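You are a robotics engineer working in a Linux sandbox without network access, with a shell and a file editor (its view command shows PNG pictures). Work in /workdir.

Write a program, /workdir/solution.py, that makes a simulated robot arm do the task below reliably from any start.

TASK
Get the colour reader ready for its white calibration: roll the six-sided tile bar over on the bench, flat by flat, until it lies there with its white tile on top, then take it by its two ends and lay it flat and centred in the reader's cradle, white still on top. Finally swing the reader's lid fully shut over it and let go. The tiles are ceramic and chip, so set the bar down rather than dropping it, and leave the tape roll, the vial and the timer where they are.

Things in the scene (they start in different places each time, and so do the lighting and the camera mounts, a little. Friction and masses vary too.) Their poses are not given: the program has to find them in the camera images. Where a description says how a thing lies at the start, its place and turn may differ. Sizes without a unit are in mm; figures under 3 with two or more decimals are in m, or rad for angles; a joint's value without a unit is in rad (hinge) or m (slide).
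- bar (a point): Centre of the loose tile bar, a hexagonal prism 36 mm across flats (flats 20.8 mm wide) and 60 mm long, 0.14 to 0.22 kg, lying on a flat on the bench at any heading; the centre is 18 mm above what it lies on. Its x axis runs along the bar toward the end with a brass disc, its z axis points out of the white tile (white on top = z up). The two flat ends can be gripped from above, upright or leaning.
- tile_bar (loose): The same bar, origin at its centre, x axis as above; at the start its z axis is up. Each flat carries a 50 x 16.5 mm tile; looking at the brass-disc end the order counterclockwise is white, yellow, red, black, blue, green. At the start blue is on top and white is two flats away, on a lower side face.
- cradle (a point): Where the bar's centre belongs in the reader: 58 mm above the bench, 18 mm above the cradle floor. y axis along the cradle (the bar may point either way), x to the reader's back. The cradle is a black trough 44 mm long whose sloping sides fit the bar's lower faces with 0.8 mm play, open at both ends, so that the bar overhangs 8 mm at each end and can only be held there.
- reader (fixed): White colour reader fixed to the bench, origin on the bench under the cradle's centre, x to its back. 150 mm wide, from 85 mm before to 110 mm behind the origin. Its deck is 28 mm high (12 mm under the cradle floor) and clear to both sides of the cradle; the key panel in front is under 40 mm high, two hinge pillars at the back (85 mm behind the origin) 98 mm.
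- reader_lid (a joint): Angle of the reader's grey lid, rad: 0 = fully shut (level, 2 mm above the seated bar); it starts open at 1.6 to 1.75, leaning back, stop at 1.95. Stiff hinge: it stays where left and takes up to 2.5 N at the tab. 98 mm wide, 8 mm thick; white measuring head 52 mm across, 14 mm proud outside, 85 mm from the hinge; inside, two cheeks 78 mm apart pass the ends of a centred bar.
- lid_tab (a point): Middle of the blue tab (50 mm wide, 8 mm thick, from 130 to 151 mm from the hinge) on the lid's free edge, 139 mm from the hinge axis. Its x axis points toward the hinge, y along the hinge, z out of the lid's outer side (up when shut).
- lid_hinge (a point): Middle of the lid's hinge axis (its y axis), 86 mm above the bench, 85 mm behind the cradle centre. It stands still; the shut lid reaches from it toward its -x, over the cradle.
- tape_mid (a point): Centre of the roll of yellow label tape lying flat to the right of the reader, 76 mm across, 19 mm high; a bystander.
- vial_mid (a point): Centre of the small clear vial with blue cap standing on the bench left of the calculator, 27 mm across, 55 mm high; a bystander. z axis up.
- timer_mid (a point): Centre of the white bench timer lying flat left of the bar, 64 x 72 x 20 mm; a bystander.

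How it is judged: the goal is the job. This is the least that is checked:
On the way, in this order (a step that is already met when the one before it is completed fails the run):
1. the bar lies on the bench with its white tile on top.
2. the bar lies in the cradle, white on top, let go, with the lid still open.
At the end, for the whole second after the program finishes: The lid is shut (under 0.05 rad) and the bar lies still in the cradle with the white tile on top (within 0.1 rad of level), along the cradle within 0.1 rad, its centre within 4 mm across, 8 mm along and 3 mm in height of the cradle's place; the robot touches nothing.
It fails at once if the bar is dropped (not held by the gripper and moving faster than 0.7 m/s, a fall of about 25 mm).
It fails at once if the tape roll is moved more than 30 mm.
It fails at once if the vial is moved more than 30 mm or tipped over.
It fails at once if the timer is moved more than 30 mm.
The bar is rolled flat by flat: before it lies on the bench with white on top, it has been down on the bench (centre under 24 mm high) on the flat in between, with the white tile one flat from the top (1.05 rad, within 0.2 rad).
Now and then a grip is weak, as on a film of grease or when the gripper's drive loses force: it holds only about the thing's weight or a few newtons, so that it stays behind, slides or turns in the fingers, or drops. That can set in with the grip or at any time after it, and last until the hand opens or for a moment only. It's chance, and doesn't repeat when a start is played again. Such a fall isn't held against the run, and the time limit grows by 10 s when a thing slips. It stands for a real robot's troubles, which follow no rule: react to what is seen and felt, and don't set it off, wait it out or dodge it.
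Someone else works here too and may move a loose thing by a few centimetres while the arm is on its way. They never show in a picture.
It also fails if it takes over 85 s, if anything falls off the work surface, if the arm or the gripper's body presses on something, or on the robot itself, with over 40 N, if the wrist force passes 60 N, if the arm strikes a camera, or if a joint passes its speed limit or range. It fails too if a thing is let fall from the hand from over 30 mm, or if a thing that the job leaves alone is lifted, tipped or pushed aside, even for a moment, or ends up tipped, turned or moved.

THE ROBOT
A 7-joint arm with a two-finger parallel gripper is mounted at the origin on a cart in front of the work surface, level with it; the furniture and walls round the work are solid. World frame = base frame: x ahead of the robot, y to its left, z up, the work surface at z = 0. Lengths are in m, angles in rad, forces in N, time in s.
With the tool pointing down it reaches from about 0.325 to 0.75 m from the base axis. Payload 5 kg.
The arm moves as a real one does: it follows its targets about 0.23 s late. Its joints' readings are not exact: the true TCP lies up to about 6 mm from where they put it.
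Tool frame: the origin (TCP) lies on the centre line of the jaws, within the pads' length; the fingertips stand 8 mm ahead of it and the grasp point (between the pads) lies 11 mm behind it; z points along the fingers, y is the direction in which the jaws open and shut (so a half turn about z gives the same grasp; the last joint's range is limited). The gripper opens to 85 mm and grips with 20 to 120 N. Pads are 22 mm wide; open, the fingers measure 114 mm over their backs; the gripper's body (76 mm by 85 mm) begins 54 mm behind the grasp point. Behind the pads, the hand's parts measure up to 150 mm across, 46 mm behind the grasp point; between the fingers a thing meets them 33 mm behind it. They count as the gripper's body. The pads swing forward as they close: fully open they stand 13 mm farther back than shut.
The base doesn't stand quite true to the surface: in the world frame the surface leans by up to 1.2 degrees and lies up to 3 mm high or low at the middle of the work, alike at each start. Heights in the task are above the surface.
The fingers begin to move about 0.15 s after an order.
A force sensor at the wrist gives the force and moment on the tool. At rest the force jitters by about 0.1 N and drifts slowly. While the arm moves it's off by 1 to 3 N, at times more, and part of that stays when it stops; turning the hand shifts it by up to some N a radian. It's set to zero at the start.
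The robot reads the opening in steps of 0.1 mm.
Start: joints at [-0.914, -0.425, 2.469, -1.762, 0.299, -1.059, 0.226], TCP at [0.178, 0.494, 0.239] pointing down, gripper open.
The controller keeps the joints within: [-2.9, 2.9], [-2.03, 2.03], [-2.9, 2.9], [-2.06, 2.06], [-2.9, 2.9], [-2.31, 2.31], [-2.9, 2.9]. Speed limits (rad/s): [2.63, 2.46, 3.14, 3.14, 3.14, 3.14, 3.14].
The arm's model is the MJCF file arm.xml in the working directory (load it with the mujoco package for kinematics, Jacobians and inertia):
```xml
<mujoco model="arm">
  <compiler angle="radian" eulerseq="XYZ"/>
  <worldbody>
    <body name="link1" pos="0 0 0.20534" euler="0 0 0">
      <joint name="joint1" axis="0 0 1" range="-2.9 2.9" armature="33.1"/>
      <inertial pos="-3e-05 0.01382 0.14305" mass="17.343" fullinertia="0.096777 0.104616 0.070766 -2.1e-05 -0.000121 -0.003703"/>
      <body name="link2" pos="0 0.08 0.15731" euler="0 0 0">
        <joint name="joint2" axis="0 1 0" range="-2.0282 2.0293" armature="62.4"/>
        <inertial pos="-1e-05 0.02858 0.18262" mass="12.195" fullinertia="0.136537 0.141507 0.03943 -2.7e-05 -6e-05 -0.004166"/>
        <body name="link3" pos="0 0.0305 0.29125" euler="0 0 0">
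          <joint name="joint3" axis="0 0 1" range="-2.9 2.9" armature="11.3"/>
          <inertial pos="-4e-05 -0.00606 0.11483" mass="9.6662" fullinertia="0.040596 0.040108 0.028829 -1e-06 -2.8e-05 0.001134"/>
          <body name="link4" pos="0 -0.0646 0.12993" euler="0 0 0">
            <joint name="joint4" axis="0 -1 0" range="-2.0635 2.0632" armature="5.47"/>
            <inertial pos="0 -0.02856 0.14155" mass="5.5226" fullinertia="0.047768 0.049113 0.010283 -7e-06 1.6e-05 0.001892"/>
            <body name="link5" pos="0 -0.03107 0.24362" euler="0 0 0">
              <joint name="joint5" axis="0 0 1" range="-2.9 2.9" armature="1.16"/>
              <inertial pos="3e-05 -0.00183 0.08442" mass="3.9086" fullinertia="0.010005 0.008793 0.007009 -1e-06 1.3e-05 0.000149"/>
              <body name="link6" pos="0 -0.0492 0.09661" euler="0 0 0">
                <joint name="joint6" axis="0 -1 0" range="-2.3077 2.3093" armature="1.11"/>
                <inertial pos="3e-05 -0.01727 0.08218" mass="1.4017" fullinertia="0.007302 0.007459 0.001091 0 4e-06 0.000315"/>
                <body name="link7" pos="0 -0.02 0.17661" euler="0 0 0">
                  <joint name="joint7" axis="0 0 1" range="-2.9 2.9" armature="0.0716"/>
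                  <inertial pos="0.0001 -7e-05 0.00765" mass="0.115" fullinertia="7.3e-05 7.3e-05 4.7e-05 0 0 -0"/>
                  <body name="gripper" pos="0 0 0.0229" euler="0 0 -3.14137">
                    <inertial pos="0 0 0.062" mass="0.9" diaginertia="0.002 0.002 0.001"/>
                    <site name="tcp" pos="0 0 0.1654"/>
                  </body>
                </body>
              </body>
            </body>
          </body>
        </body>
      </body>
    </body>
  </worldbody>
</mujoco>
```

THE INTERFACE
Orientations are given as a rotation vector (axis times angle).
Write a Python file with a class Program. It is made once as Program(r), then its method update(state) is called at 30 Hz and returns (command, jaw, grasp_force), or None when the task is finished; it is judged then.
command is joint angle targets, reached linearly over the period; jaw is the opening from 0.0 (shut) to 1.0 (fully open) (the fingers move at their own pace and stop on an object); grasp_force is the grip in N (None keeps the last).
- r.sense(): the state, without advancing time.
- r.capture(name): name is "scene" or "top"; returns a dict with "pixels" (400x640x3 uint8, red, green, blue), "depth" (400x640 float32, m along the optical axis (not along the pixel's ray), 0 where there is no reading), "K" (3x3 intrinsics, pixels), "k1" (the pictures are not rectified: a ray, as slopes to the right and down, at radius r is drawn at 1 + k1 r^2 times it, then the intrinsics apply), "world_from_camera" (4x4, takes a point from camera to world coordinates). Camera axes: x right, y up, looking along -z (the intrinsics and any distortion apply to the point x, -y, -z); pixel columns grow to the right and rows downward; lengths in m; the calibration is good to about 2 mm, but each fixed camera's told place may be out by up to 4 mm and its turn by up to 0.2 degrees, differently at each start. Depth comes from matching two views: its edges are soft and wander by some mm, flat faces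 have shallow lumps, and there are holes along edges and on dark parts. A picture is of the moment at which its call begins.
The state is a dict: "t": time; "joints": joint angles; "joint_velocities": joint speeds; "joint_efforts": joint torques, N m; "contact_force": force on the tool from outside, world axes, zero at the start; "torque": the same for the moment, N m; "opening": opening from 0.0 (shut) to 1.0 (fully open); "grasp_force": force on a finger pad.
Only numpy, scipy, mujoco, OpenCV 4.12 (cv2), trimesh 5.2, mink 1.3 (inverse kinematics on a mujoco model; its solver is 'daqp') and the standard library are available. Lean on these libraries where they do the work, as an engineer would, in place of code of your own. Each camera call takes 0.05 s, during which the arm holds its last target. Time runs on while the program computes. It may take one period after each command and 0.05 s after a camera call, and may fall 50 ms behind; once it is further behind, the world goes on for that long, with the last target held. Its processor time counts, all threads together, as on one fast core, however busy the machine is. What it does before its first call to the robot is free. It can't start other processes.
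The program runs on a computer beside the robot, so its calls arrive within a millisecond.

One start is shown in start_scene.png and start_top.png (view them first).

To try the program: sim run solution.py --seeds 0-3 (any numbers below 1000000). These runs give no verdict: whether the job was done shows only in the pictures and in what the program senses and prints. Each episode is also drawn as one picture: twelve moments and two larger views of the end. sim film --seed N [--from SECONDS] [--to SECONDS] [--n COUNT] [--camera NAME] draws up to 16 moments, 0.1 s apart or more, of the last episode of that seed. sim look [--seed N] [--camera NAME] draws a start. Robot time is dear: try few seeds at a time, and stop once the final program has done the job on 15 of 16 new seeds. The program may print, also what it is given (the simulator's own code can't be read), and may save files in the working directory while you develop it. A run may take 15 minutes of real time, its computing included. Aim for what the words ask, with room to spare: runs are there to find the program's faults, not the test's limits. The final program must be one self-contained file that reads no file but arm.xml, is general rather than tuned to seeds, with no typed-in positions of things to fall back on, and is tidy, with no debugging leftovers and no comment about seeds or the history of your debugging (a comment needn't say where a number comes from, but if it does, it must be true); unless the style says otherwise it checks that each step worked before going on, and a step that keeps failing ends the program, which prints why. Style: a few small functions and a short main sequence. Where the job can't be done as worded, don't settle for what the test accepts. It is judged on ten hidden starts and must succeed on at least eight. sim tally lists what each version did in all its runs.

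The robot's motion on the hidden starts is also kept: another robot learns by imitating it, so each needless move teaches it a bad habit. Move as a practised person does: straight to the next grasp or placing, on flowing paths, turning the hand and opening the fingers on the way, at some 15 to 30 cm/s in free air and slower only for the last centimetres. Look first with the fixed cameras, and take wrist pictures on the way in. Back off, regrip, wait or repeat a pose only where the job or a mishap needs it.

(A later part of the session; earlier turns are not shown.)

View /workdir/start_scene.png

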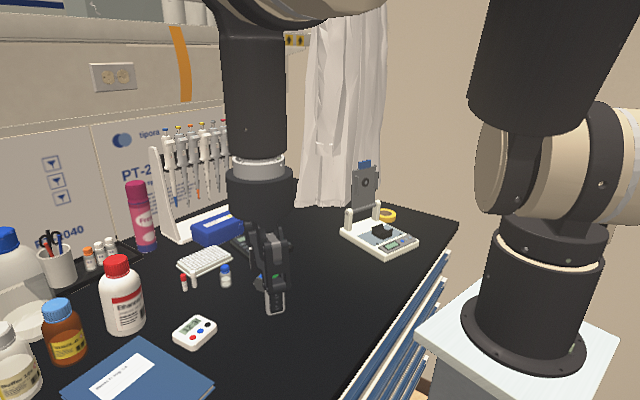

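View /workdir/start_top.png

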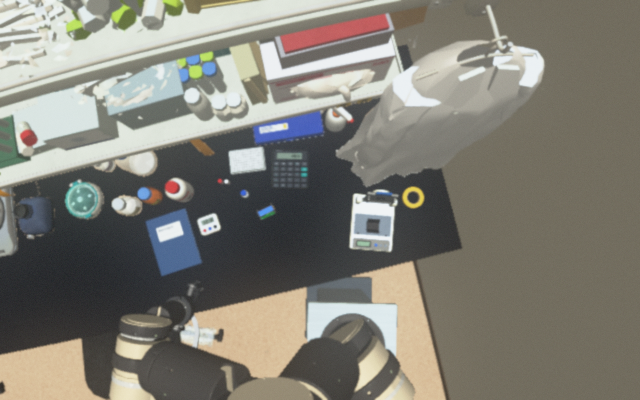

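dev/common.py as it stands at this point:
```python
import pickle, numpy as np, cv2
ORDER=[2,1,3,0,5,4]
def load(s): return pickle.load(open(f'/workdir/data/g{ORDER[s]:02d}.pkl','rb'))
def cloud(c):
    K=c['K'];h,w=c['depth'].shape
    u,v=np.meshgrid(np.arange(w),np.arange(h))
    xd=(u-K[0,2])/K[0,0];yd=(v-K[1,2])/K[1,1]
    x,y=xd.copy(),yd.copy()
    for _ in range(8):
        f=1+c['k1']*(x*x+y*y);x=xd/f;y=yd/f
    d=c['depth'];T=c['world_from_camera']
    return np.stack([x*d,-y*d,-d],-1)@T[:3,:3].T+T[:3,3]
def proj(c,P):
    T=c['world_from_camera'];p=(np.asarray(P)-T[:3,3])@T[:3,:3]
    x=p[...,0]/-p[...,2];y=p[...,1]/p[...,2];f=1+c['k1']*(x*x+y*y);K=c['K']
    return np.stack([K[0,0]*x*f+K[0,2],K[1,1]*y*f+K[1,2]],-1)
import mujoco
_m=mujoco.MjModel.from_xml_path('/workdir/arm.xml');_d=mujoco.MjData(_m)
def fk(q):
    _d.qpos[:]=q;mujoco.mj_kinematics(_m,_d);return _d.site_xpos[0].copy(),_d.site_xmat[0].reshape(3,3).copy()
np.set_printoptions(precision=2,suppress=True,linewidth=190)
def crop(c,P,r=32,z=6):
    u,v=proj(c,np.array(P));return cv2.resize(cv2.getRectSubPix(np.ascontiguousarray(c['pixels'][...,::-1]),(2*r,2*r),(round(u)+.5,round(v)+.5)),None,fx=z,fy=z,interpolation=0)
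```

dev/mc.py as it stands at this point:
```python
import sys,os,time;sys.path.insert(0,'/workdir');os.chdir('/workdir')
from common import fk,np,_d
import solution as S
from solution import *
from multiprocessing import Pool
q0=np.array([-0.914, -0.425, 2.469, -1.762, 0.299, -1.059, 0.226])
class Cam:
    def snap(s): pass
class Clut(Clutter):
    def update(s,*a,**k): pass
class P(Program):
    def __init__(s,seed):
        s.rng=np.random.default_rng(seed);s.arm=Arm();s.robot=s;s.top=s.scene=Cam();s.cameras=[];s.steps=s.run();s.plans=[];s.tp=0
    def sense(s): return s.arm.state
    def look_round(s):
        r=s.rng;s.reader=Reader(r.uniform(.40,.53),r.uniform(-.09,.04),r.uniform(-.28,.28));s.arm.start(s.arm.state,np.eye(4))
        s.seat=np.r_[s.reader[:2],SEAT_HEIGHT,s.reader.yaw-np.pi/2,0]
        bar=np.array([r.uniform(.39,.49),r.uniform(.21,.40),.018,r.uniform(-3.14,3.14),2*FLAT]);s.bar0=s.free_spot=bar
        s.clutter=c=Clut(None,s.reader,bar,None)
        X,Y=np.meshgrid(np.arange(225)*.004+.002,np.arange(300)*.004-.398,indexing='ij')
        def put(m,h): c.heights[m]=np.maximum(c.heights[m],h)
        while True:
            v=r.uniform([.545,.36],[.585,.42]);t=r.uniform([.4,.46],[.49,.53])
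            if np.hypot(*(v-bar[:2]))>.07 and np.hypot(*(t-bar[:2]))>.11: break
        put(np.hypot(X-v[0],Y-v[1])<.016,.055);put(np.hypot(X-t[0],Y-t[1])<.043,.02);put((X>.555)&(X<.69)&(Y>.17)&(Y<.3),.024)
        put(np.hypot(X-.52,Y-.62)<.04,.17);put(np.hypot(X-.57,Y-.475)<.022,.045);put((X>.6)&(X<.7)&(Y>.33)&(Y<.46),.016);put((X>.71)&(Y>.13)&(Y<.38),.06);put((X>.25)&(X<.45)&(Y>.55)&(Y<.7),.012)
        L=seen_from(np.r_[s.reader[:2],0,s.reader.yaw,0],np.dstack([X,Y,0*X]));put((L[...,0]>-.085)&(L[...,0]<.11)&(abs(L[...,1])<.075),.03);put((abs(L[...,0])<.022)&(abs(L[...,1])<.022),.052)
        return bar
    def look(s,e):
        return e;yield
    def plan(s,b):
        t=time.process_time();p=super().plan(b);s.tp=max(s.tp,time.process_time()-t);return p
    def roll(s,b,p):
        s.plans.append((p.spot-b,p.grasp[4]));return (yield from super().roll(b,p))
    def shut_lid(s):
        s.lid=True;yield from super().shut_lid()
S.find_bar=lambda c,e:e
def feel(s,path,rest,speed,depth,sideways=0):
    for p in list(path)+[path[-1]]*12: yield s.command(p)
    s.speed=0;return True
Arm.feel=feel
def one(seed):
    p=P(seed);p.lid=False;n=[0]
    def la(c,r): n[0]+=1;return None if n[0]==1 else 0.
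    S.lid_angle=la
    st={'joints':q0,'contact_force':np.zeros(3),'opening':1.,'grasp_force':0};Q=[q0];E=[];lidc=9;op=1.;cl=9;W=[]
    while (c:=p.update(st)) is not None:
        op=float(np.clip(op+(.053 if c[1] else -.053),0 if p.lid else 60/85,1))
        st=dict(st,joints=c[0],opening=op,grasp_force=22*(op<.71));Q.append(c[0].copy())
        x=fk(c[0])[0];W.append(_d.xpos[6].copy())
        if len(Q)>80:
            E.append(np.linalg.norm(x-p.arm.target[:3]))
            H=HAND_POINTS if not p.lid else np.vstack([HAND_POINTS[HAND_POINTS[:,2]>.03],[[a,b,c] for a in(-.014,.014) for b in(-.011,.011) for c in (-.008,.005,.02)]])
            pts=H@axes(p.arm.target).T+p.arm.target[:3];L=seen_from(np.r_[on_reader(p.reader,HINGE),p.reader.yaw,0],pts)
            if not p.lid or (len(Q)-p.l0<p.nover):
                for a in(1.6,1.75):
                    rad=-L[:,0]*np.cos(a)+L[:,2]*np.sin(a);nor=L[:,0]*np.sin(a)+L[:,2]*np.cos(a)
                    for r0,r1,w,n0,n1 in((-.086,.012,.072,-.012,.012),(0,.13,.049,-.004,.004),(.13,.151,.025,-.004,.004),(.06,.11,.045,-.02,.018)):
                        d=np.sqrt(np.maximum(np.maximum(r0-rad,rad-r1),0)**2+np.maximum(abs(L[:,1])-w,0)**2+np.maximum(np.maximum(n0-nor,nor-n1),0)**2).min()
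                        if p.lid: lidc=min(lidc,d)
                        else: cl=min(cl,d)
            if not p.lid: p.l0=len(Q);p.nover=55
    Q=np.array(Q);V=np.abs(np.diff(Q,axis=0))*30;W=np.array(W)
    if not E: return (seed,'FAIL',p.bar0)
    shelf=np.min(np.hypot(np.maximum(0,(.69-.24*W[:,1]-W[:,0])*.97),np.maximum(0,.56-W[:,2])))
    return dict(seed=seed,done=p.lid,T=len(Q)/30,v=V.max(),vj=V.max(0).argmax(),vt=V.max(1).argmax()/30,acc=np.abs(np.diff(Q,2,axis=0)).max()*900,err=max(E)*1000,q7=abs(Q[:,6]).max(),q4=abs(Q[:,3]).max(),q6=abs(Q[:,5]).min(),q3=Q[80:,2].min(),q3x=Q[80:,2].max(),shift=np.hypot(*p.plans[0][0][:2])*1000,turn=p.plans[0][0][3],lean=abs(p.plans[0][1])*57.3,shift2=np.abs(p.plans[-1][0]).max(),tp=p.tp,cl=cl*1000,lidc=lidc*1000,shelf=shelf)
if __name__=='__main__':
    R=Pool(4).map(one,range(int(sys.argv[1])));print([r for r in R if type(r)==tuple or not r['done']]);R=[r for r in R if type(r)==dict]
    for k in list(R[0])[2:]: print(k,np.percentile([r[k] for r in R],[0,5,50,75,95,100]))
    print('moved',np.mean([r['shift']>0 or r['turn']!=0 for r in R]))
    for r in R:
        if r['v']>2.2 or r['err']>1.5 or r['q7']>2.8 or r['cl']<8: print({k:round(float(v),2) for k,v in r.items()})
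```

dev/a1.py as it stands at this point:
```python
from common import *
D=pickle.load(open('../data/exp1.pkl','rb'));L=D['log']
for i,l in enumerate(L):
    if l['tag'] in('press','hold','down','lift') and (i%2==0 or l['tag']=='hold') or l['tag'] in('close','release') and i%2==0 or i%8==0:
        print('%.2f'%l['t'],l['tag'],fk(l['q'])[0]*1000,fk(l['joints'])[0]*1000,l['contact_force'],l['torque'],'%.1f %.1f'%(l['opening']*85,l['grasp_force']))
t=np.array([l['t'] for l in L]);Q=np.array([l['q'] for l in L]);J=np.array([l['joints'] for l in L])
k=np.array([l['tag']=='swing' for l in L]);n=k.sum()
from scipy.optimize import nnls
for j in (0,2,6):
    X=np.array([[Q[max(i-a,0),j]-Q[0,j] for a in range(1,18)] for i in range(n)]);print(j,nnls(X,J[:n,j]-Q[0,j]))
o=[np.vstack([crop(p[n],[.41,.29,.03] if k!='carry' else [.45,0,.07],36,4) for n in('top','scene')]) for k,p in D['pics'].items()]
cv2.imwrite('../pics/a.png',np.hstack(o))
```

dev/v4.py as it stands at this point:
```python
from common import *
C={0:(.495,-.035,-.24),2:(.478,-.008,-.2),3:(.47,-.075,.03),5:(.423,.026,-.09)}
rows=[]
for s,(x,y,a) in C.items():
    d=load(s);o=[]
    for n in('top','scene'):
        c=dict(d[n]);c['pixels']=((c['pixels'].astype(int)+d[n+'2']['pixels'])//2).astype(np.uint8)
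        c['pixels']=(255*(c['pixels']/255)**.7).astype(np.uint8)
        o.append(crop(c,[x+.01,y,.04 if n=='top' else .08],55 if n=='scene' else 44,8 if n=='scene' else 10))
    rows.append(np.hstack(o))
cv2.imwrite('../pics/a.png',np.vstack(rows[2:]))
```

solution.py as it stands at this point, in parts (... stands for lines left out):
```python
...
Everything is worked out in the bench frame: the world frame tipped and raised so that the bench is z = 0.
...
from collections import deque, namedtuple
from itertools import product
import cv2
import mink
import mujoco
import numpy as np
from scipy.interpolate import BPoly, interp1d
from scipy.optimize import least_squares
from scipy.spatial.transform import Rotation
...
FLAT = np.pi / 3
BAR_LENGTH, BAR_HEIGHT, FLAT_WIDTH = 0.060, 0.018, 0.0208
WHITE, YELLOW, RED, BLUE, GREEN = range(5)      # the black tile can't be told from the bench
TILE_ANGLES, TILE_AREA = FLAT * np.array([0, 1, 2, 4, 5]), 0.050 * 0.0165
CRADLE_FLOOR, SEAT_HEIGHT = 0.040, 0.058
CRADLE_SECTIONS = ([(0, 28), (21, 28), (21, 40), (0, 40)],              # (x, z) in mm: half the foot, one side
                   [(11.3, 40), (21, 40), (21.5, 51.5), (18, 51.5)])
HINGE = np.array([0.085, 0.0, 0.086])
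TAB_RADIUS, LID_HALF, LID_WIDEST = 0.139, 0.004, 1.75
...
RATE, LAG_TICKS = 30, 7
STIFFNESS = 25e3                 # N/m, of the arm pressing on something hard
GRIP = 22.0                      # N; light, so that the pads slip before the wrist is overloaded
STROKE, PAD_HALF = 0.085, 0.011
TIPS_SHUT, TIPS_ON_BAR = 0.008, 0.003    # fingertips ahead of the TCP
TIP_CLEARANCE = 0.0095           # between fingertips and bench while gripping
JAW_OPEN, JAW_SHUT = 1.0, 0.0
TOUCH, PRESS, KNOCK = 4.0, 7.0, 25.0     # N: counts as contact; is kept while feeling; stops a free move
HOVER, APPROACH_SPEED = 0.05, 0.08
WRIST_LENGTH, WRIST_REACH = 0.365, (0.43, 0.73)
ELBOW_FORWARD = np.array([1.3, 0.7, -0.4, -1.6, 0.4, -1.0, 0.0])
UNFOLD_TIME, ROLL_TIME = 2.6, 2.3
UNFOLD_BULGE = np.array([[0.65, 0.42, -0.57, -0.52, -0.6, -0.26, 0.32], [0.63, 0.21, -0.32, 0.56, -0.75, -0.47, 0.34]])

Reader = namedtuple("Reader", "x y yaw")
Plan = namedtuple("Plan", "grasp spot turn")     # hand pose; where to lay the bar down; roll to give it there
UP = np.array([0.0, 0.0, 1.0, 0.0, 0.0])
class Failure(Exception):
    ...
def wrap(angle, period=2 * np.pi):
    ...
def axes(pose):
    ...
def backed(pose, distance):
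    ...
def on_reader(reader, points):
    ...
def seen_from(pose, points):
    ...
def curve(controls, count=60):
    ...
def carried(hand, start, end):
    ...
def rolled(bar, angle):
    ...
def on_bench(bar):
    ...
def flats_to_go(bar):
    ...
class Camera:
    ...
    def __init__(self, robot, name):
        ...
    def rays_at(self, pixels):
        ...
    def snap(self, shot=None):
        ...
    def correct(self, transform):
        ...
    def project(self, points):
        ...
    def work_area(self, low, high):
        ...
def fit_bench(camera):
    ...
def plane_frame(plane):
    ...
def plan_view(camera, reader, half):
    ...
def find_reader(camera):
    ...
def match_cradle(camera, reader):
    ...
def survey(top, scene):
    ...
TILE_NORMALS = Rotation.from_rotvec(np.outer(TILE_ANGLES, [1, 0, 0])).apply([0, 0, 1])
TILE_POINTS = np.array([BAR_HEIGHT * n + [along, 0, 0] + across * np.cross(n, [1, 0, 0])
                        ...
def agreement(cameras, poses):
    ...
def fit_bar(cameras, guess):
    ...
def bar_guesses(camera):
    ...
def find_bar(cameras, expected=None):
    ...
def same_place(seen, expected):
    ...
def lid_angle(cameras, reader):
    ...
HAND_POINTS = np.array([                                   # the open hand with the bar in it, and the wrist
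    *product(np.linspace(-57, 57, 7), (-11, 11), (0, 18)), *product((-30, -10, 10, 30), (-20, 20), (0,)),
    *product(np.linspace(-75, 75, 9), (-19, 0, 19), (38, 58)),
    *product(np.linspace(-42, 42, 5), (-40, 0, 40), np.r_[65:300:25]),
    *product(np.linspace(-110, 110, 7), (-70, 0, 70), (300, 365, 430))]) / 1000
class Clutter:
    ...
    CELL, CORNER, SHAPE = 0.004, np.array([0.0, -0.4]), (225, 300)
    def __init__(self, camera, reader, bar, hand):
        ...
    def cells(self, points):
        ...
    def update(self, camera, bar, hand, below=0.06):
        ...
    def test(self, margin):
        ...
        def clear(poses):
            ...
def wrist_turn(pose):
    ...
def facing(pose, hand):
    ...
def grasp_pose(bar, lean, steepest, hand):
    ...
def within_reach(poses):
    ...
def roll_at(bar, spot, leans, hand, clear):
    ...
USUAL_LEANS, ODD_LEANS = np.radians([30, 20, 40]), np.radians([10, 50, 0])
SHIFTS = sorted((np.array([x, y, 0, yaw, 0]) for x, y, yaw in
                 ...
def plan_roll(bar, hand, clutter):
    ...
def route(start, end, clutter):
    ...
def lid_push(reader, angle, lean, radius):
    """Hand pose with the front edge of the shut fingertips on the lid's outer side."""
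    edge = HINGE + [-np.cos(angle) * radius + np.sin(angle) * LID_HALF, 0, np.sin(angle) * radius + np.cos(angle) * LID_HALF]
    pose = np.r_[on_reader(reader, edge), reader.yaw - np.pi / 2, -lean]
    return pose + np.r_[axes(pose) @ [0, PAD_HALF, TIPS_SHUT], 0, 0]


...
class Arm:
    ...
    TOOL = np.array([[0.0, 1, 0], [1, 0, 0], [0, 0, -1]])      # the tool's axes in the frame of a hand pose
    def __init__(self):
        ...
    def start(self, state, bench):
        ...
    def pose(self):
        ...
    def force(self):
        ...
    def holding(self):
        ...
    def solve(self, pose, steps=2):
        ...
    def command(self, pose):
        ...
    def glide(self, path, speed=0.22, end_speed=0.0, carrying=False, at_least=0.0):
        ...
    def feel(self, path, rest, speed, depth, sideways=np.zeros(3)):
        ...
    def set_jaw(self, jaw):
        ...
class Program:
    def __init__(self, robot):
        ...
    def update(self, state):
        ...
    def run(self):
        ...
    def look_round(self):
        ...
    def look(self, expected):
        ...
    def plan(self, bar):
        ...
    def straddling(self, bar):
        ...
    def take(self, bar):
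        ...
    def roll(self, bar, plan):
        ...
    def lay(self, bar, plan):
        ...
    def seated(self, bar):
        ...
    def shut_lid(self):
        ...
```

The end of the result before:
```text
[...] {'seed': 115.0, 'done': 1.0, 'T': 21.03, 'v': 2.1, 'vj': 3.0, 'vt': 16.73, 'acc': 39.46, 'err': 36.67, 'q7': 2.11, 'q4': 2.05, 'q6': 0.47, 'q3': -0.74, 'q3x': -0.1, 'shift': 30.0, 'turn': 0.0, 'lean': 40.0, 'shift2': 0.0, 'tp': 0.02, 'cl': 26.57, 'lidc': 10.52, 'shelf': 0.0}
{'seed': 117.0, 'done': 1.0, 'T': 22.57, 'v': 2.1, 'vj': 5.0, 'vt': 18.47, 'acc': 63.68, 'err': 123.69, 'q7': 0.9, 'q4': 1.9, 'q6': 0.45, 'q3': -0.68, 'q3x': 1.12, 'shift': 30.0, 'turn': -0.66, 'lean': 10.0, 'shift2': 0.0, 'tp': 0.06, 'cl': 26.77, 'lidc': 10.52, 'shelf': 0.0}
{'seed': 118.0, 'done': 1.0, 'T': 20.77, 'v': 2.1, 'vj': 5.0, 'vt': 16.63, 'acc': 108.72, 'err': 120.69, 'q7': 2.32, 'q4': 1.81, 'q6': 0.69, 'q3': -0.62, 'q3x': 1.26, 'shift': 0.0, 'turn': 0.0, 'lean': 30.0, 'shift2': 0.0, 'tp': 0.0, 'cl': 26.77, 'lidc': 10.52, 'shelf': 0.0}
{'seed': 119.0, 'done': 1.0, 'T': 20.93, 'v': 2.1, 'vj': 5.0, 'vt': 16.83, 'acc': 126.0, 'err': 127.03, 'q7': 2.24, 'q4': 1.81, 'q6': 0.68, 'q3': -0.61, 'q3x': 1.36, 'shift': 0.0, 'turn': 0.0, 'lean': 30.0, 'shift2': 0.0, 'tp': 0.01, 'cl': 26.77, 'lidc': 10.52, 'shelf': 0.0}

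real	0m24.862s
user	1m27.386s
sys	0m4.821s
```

```bash
cd /workdir; sed -i 's/reader.yaw - np.pi \/ 2, -lean\]/reader.yaw - np.pi \/ 2, lean]/; s/(0.43, 0.73)/(0.41, 0.735)/' solution.py; cd dev; sed -i "s/or r\['cl'\]<8/or r['cl']<8 or r['acc']>20 or r['shelf']<.1/" mc.py; time OMP_NUM_THREADS=1 OPENBLAS_NUM_THREADS=1 python mc.py 200 | head -50
```

```text
Stopped: there is no room to roll the bar
[(165, 'FAIL', array([ 0.48,  0.37,  0.02, -2.4 ,  2.09]))]
T [20.03 20.57 21.57 22.17 22.94 23.4 ]
v [1.69 1.72 1.92 2.   2.1  2.27]
vj [0. 2. 5. 6. 6. 6.]
vt [0.8  0.83 6.83 7.93 8.71 9.17]
acc [ 3.85  3.9   4.74  5.49  7.25 16.97]
err [0.01 0.02 0.05 0.08 0.13 0.22]
q7 [0.7  1.04 2.1  2.26 2.41 2.55]
q4 [1.8  1.81 1.91 1.96 2.01 2.08]
q6 [0.07 0.16 0.59 0.68 0.77 0.84]
q3 [-0.85 -0.77 -0.63 -0.59 -0.54 -0.51]
q3x [-0.27 -0.23 -0.17 -0.14 -0.09  0.02]
shift [ 0.    0.    0.    0.   30.   84.85]
turn [-1.32 -0.66  0.    0.33  0.99  1.32]
lean [ 0. 10. 30. 30. 40. 40.]
shift2 [0.   0.   0.   0.   0.   0.03]
tp [0.   0.   0.01 0.03 0.16 0.59]
cl [14.42 16.31 26.77 26.77 26.77 26.77]
lidc [8.51 8.51 8.51 8.51 8.51 8.51]
shelf [0.04 0.07 0.14 0.17 0.22 0.23]
moved 0.5376884422110553
{'seed': 2.0, 'done': 1.0, 'T': 20.9, 'v': 1.83, 'vj': 5.0, 'vt': 6.97, 'acc': 4.16, 'err': 0.06, 'q7': 0.88, 'q4': 1.9, 'q6': 0.33, 'q3': -0.61, 'q3x': -0.21, 'shift': 0.0, 'turn': 0.0, 'lean': 40.0, 'shift2': 0.0, 'tp': 0.01, 'cl': 26.77, 'lidc': 8.51, 'shelf': 0.06}
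{'seed': 6.0, 'done': 1.0, 'T': 21.47, 'v': 1.77, 'vj': 2.0, 'vt': 0.83, 'acc': 3.88, 'err': 0.03, 'q7': 1.91, 'q4': 1.8, 'q6': 0.74, 'q3': -0.61, 'q3x': -0.15, 'shift': 0.0, 'turn': 0.0, 'lean': 30.0, 'shift2': 0.0, 'tp': 0.01, 'cl': 26.77, 'lidc': 8.51, 'shelf': 0.07}
{'seed': 9.0, 'done': 1.0, 'T': 22.07, 'v': 2.1, 'vj': 6.0, 'vt': 7.6, 'acc': 13.51, 'err': 0.18, 'q7': 2.37, 'q4': 1.81, 'q6': 0.61, 'q3': -0.72, 'q3x': -0.17, 'shift': 0.0, 'turn': 0.33, 'lean': 20.0, 'shift2': 0.0, 'tp': 0.0, 'cl': 24.12, 'lidc': 8.51, 'shelf': 0.1}
{'seed': 23.0, 'done': 1.0, 'T': 22.3, 'v': 1.97, 'vj': 5.0, 'vt': 8.23, 'acc': 4.73, 'err': 0.09, 'q7': 0.94, 'q4': 1.81, 'q6': 0.17, 'q3': -0.66, 'q3x': -0.2, 'shift': 42.43, 'turn': -0.66, 'lean': 30.0, 'shift2': 0.0, 'tp': 0.05, 'cl': 26.77, 'lidc': 8.51, 'shelf': 0.09}
{'seed': 27.0, 'done': 1.0, 'T': 22.37, 'v': 1.89, 'vj': 5.0, 'vt': 7.97, 'acc': 5.02, 'err': 0.1, 'q7': 1.35, 'q4': 1.81, 'q6': 0.17, 'q3': -0.78, 'q3x': -0.13, 'shift': 0.0, 'turn': -0.33, 'lean': 20.0, 'shift2': 0.0, 'tp': 0.0, 'cl': 26.77, 'lidc': 8.51, 'shelf': 0.09}
{'seed': 30.0, 'done': 1.0, 'T': 22.4, 'v': 2.1, 'vj': 6.0, 'vt': 7.87, 'acc': 12.62, 'err': 0.2, 'q7': 2.39, 'q4': 1.92, 'q6': 0.59, 'q3': -0.74, 'q3x': -0.16, 'shift': 0.0, 'turn': 0.66, 'lean': 20.0, 'shift2': 0.0, 'tp': 0.01, 'cl': 26.77, 'lidc': 8.51, 'shelf': 0.09}
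{'seed': 34.0, 'done': 1.0, 'T': 22.0, 'v': 1.77, 'vj': 2.0, 'vt': 0.83, 'acc': 4.77, 'err': 0.14, 'q7': 1.67, 'q4': 2.02, 'q6': 0.34, 'q3': -0.77, 'q3x': -0.11, 'shift': 0.0, 'turn': -0.66, 'lean': 20.0, 'shift2': 0.0, 'tp': 0.03, 'cl': 26.77, 'lidc': 8.51, 'shelf': 0.08}
{'seed': 39.0, 'done': 1.0, 'T': 22.0, 'v': 1.89, 'vj': 5.0, 'vt': 7.93, 'acc': 4.42, 'err': 0.06, 'q7': 1.04, 'q4': 1.82, 'q6': 0.19, 'q3': -0.67, 'q3x': -0.21, 'shift': 30.0, 'turn': -0.33, 'lean': 30.0, 'shift2': 0.0, 'tp': 0.03, 'cl': 26.77, 'lidc': 8.51, 'shelf': 0.07}
{'seed': 44.0, 'done': 1.0, 'T': 22.57, 'v': 1.88, 'vj': 5.0, 'vt': 8.63, 'acc': 5.08, 'err': 0.11, 'q7': 1.33, 'q4': 1.96, 'q6': 0.16, 'q3': -0.78, 'q3x': -0.14, 'shift': 30.0, 'turn': -0.99, 'lean': 20.0, 'shift2': 0.0, 'tp': 0.1, 'cl': 25.35, 'lidc': 8.51, 'shelf': 0.08}
{'seed': 45.0, 'done': 1.0, 'T': 22.1, 'v': 1.98, 'vj': 5.0, 'vt': 8.07, 'acc': 4.97, 'err': 0.09, 'q7': 1.23, 'q4': 1.82, 'q6': 0.12, 'q3': -0.77, 'q3x': -0.14, 'shift': 30.0, 'turn': -0.33, 'lean': 20.0, 'shift2': 0.0, 'tp': 0.02, 'cl': 25.92, 'lidc': 8.51, 'shelf': 0.07}
{'seed': 48.0, 'done': 1.0, 'T': 22.17, 'v': 2.1, 'vj': 6.0, 'vt': 7.9, 'acc': 13.15, 'err': 0.2, 'q7': 2.41, 'q4': 1.86, 'q6': 0.59, 'q3': -0.74, 'q3x': -0.16, 'shift': 0.0, 'turn': 0.66, 'lean': 20.0, 'shift2': 0.0, 'tp': 0.04, 'cl': 14.92, 'lidc': 8.51, 'shelf': 0.09}
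{'seed': 50.0, 'done': 1.0, 'T': 20.8, 'v': 1.81, 'vj': 2.0, 'vt': 0.83, 'acc': 4.28, 'err': 0.11, 'q7': 1.94, 'q4': 1.83, 'q6': 0.48, 'q3': -0.73, 'q3x': -0.12, 'shift': 0.0, 'turn': 0.0, 'lean': 20.0, 'shift2': 0.0, 'tp': 0.0, 'cl': 26.77, 'lidc': 8.51, 'shelf': 0.08}
{'seed': 53.0, 'done': 1.0, 'T': 20.63, 'v': 1.79, 'vj': 2.0, 'vt': 0.83, 'acc': 4.08, 'err': 0.06, 'q7': 1.41, 'q4': 2.02, 'q6': 0.34, 'q3': -0.7, 'q3x': -0.18, 'shift': 0.0, 'turn': 0.0, 'lean': 30.0, 'shift2': 0.0, 'tp': 0.01, 'cl': 22.74, 'lidc': 8.51, 'shelf': 0.06}
{'seed': 55.0, 'done': 1.0, 'T': 21.63, 'v': 1.77, 'vj': 2.0, 'vt': 0.83, 'acc': 4.28, 'err': 0.07, 'q7': 1.36, 'q4': 1.81, 'q6': 0.29, 'q3': -0.7, 'q3x': -0.19, 'shift': 0.0, 'turn': -0.33, 'lean': 30.0, 'shift2': 0.0, 'tp': 0.01, 'cl': 26.77, 'lidc': 8.51, 'shelf': 0.08}
{'seed': 66.0, 'done': 1.0, 'T': 22.1, 'v': 2.1, 'vj': 6.0, 'vt': 7.93, 'acc': 16.97, 'err': 0.22, 'q7': 2.42, 'q4': 1.82, 'q6': 0.58, 'q3': -0.75, 'q3x': -0.15, 'shift': 30.0, 'turn': 0.66, 'lean': 20.0, 'shift2': 0.0, 'tp': 0.08, 'cl': 26.77, 'lidc': 8.51, 'shelf': 0.09}
{'seed': 68.0, 'done': 1.0, 'T': 21.1, 'v': 1.75, 'vj': 2.0, 'vt': 0.83, 'acc': 4.34, 'err': 0.03, 'q7': 1.58, 'q4': 1.82, 'q6': 0.54, 'q3': -0.67, 'q3x': -0.17, 'shift': 0.0, 'turn': 0.0, 'lean': 30.0, 'shift2': 0.0, 'tp': 0.01, 'cl': 26.77, 'lidc': 8.51, 'shelf': 0.04}
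{'seed': 69.0, 'done': 1.0, 'T': 22.17, 'v': 1.88, 'vj': 5.0, 'vt': 8.27, 'acc': 5.1, 'err': 0.11, 'q7': 1.31, 'q4': 1.82, 'q6': 0.15, 'q3': -0.78, 'q3x': -0.15, 'shift': 0.0, 'turn': -0.66, 'lean': 20.0, 'shift2': 0.0, 'tp': 0.03, 'cl': 24.89, 'lidc': 8.51, 'shelf': 0.08}
{'seed': 75.0, 'done': 1.0, 'T': 21.53, 'v': 1.99, 'vj': 5.0, 'vt': 7.0, 'acc': 4.67, 'err': 0.08, 'q7': 1.14, 'q4': 1.91, 'q6': 0.07, 'q3': -0.75, 'q3x': -0.2, 'shift': 0.0, 'turn': 0.0, 'lean': 20.0, 'shift2': 0.0, 'tp': 0.0, 'cl': 21.67, 'lidc': 8.51, 'shelf': 0.06}
{'seed': 84.0, 'done': 1.0, 'T': 21.37, 'v': 1.77, 'vj': 2.0, 'vt': 0.83, 'acc': 5.33, 'err': 0.05, 'q7': 1.59, 'q4': 1.82, 'q6': 0.24, 'q3': -0.76, 'q3x': -0.23, 'shift': 0.0, 'turn': -0.33, 'lean': 30.0, 'shift2': 0.0, 'tp': 0.01, 'cl': 20.32, 'lidc': 8.51, 'shelf': 0.05}
{'seed': 85.0, 'done': 1.0, 'T': 22.17, 'v': 1.98, 'vj': 5.0, 'vt': 7.97, 'acc': 4.98, 'err': 0.09, 'q7': 1.24, 'q4': 2.0, 'q6': 0.13, 'q3': -0.77, 'q3x': -0.15, 'shift': 0.0, 'turn': -0.33, 'lean': 20.0, 'shift2': 0.0, 'tp': 0.01, 'cl': 26.77, 'lidc': 8.51, 'shelf': 0.08}
{'seed': 86.0, 'done': 1.0, 'T': 22.17, 'v': 1.76, 'vj': 2.0, 'vt': 0.83, 'acc': 4.25, 'err': 0.07, 'q7': 1.39, 'q4': 1.82, 'q6': 0.31, 'q3': -0.7, 'q3x': -0.19, 'shift': 0.0, 'turn': -0.66, 'lean': 30.0, 'shift2': 0.0, 'tp': 0.02, 'cl': 26.77, 'lidc': 8.51, 'shelf': 0.08}
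{'seed': 96.0, 'done': 1.0, 'T': 20.83, 'v': 1.78, 'vj': 2.0, 'vt': 0.83, 'acc': 4.23, 'err': 0.06, 'q7': 1.5, 'q4': 1.81, 'q6': 0.39, 'q3': -0.69, 'q3x': -0.17, 'shift': 0.0, 'turn': 0.0, 'lean': 30.0, 'shift2': 0.0, 'tp': 0.0, 'cl': 26.77, 'lidc': 8.51, 'shelf': 0.07}
{'seed': 97.0, 'done': 1.0, 'T': 21.7, 'v': 1.88, 'vj': 5.0, 'vt': 7.97, 'acc': 5.15, 'err': 0.11, 'q7': 1.3, 'q4': 1.84, 'q6': 0.14, 'q3': -0.78, 'q3x': -0.15, 'shift': 0.0, 'turn': -0.33, 'lean': 20.0, 'shift2': 0.0, 'tp': 0.01, 'cl': 26.77, 'lidc': 8.51, 'shelf': 0.07}
{'seed': 104.0, 'done': 1.0, 'T': 21.5, 'v': 1.75, 'vj': 2.0, 'vt': 0.83, 'acc': 5.34, 'err': 0.03, 'q7': 1.02, 'q4': 1.82, 'q6': 0.35, 'q3': -0.63, 'q3x': -0.22, 'shift': 0.0, 'turn': -0.33, 'lean': 40.0, 'shift2': 0.0, 'tp': 0.02, 'cl': 26.77, 'lidc': 8.51, 'shelf': 0.06}
{'seed': 110.0, 'done': 1.0, 'T': 21.77, 'v': 2.1, 'vj': 6.0, 'vt': 7.93, 'acc': 6.4, 'err': 0.07, 'q7': 2.31, 'q4': 1.82, 'q6': 0.61, 'q3': -0.63, 'q3x': -0.17, 'shift': 0.0, 'turn': 0.66, 'lean': 30.0, 'shift2': 0.0, 'tp': 0.05, 'cl': 26.77, 'lidc': 8.51, 'shelf': 0.09}
{'seed': 114.0, 'done': 1.0, 'T': 21.23, 'v': 1.78, 'vj': 2.0, 'vt': 0.83, 'acc': 4.15, 'err': 0.05, 'q7': 1.79, 'q4': 1.81, 'q6': 0.65, 'q3': -0.65, 'q3x': -0.17, 'shift': 0.0, 'turn': 0.0, 'lean': 30.0, 'shift2': 0.0, 'tp': 0.01, 'cl': 26.77, 'lidc': 8.51, 'shelf': 0.06}
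{'seed': 116.0, 'done': 1.0, 'T': 21.07, 'v': 1.81, 'vj': 2.0, 'vt': 0.83, 'acc': 3.89, 'err': 0.02, 'q7': 2.16, 'q4': 1.95, 'q6': 0.63, 'q3': -0.61, 'q3x': -0.17, 'shift': 0.0, 'turn': 0.0, 'lean': 20.0, 'shift2': 0.0, 'tp': 0.01, 'cl': 22.14, 'lidc': 8.51, 'shelf': 0.09}
{'seed': 121.0, 'done': 1.0, 'T': 22.43, 'v': 1.77, 'vj': 2.0, 'vt': 0.83, 'acc': 4.67, 'err': 0.13, 'q7': 1.69, 'q4': 1.82, 'q6': 0.36, 'q3': -0.77, 'q3x': -0.11, 'shift': 0.0, 'turn': -0.66, 'lean': 20.0, 'shift2': 0.0, 'tp': 0.05, 'cl': 26.44, 'lidc': 8.51, 'shelf': 0.08}

real	0m43.848s
user	2m38.167s
sys	0m8.585s
```

```bash
cd /workdir/dev; cat > v5.py <<'E'
from common import *
import common
img=np.full((900,1800,3),255,np.uint8)
for s in range(4):
    d=load(s)
    for n,col in(('top',(0,0,255)),('scene',(255,0,0))):
        P=cloud(d[n])[d[n]['depth']>0];P=P[(P[:,1]>.1)&(P[:,1]<.65)&(P[:,0]>.4)&(P[:,2]<1.1)]
        u=P[:,0]+.25*P[:,1]
        for a,b in zip(((u-.45)*800).astype(int)[::3],(880-P[:,2]*800).astype(int)[::3]):
            if 0<=a<600 and 0<=b<900: img[b,a]=col
for k in np.arange(0,1.2,.1): cv2.putText(img,'%.1f'%k,(0,int(880-k*800)),0,.5,(0,0,0));cv2.putText(img,'|%.1f'%k,(int((k-.45)*800),895),0,.5,(0,0,0))
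D=pickle.load(open('../data/exp1.pkl','rb'))['pics']
for k,d in D.items():
    fk(d['state']['joints']);o,R=common._d.xpos[6],common._d.xmat[6].reshape(3,3)
    for n in('top','scene'):
        L=(cloud(d[n])[d[n]['depth']>0]-o)@R;L=L[np.linalg.norm(L,axis=1)<.25]
        for off,(i,j) in((900,(0,2)),(1500,(1,2))): img[(450+L[:,j]*1100).astype(int),(off+L[:,i]*1100).astype(int)]=(0,120,0)
for off in(900,1500):
    for r in(.05,.1,.15): cv2.circle(img,(off,450),int(r*1100),(0,0,255))
cv2.imwrite('../pics/a.png',img)
E
python v5.py
```

View /workdir/pics/a.png

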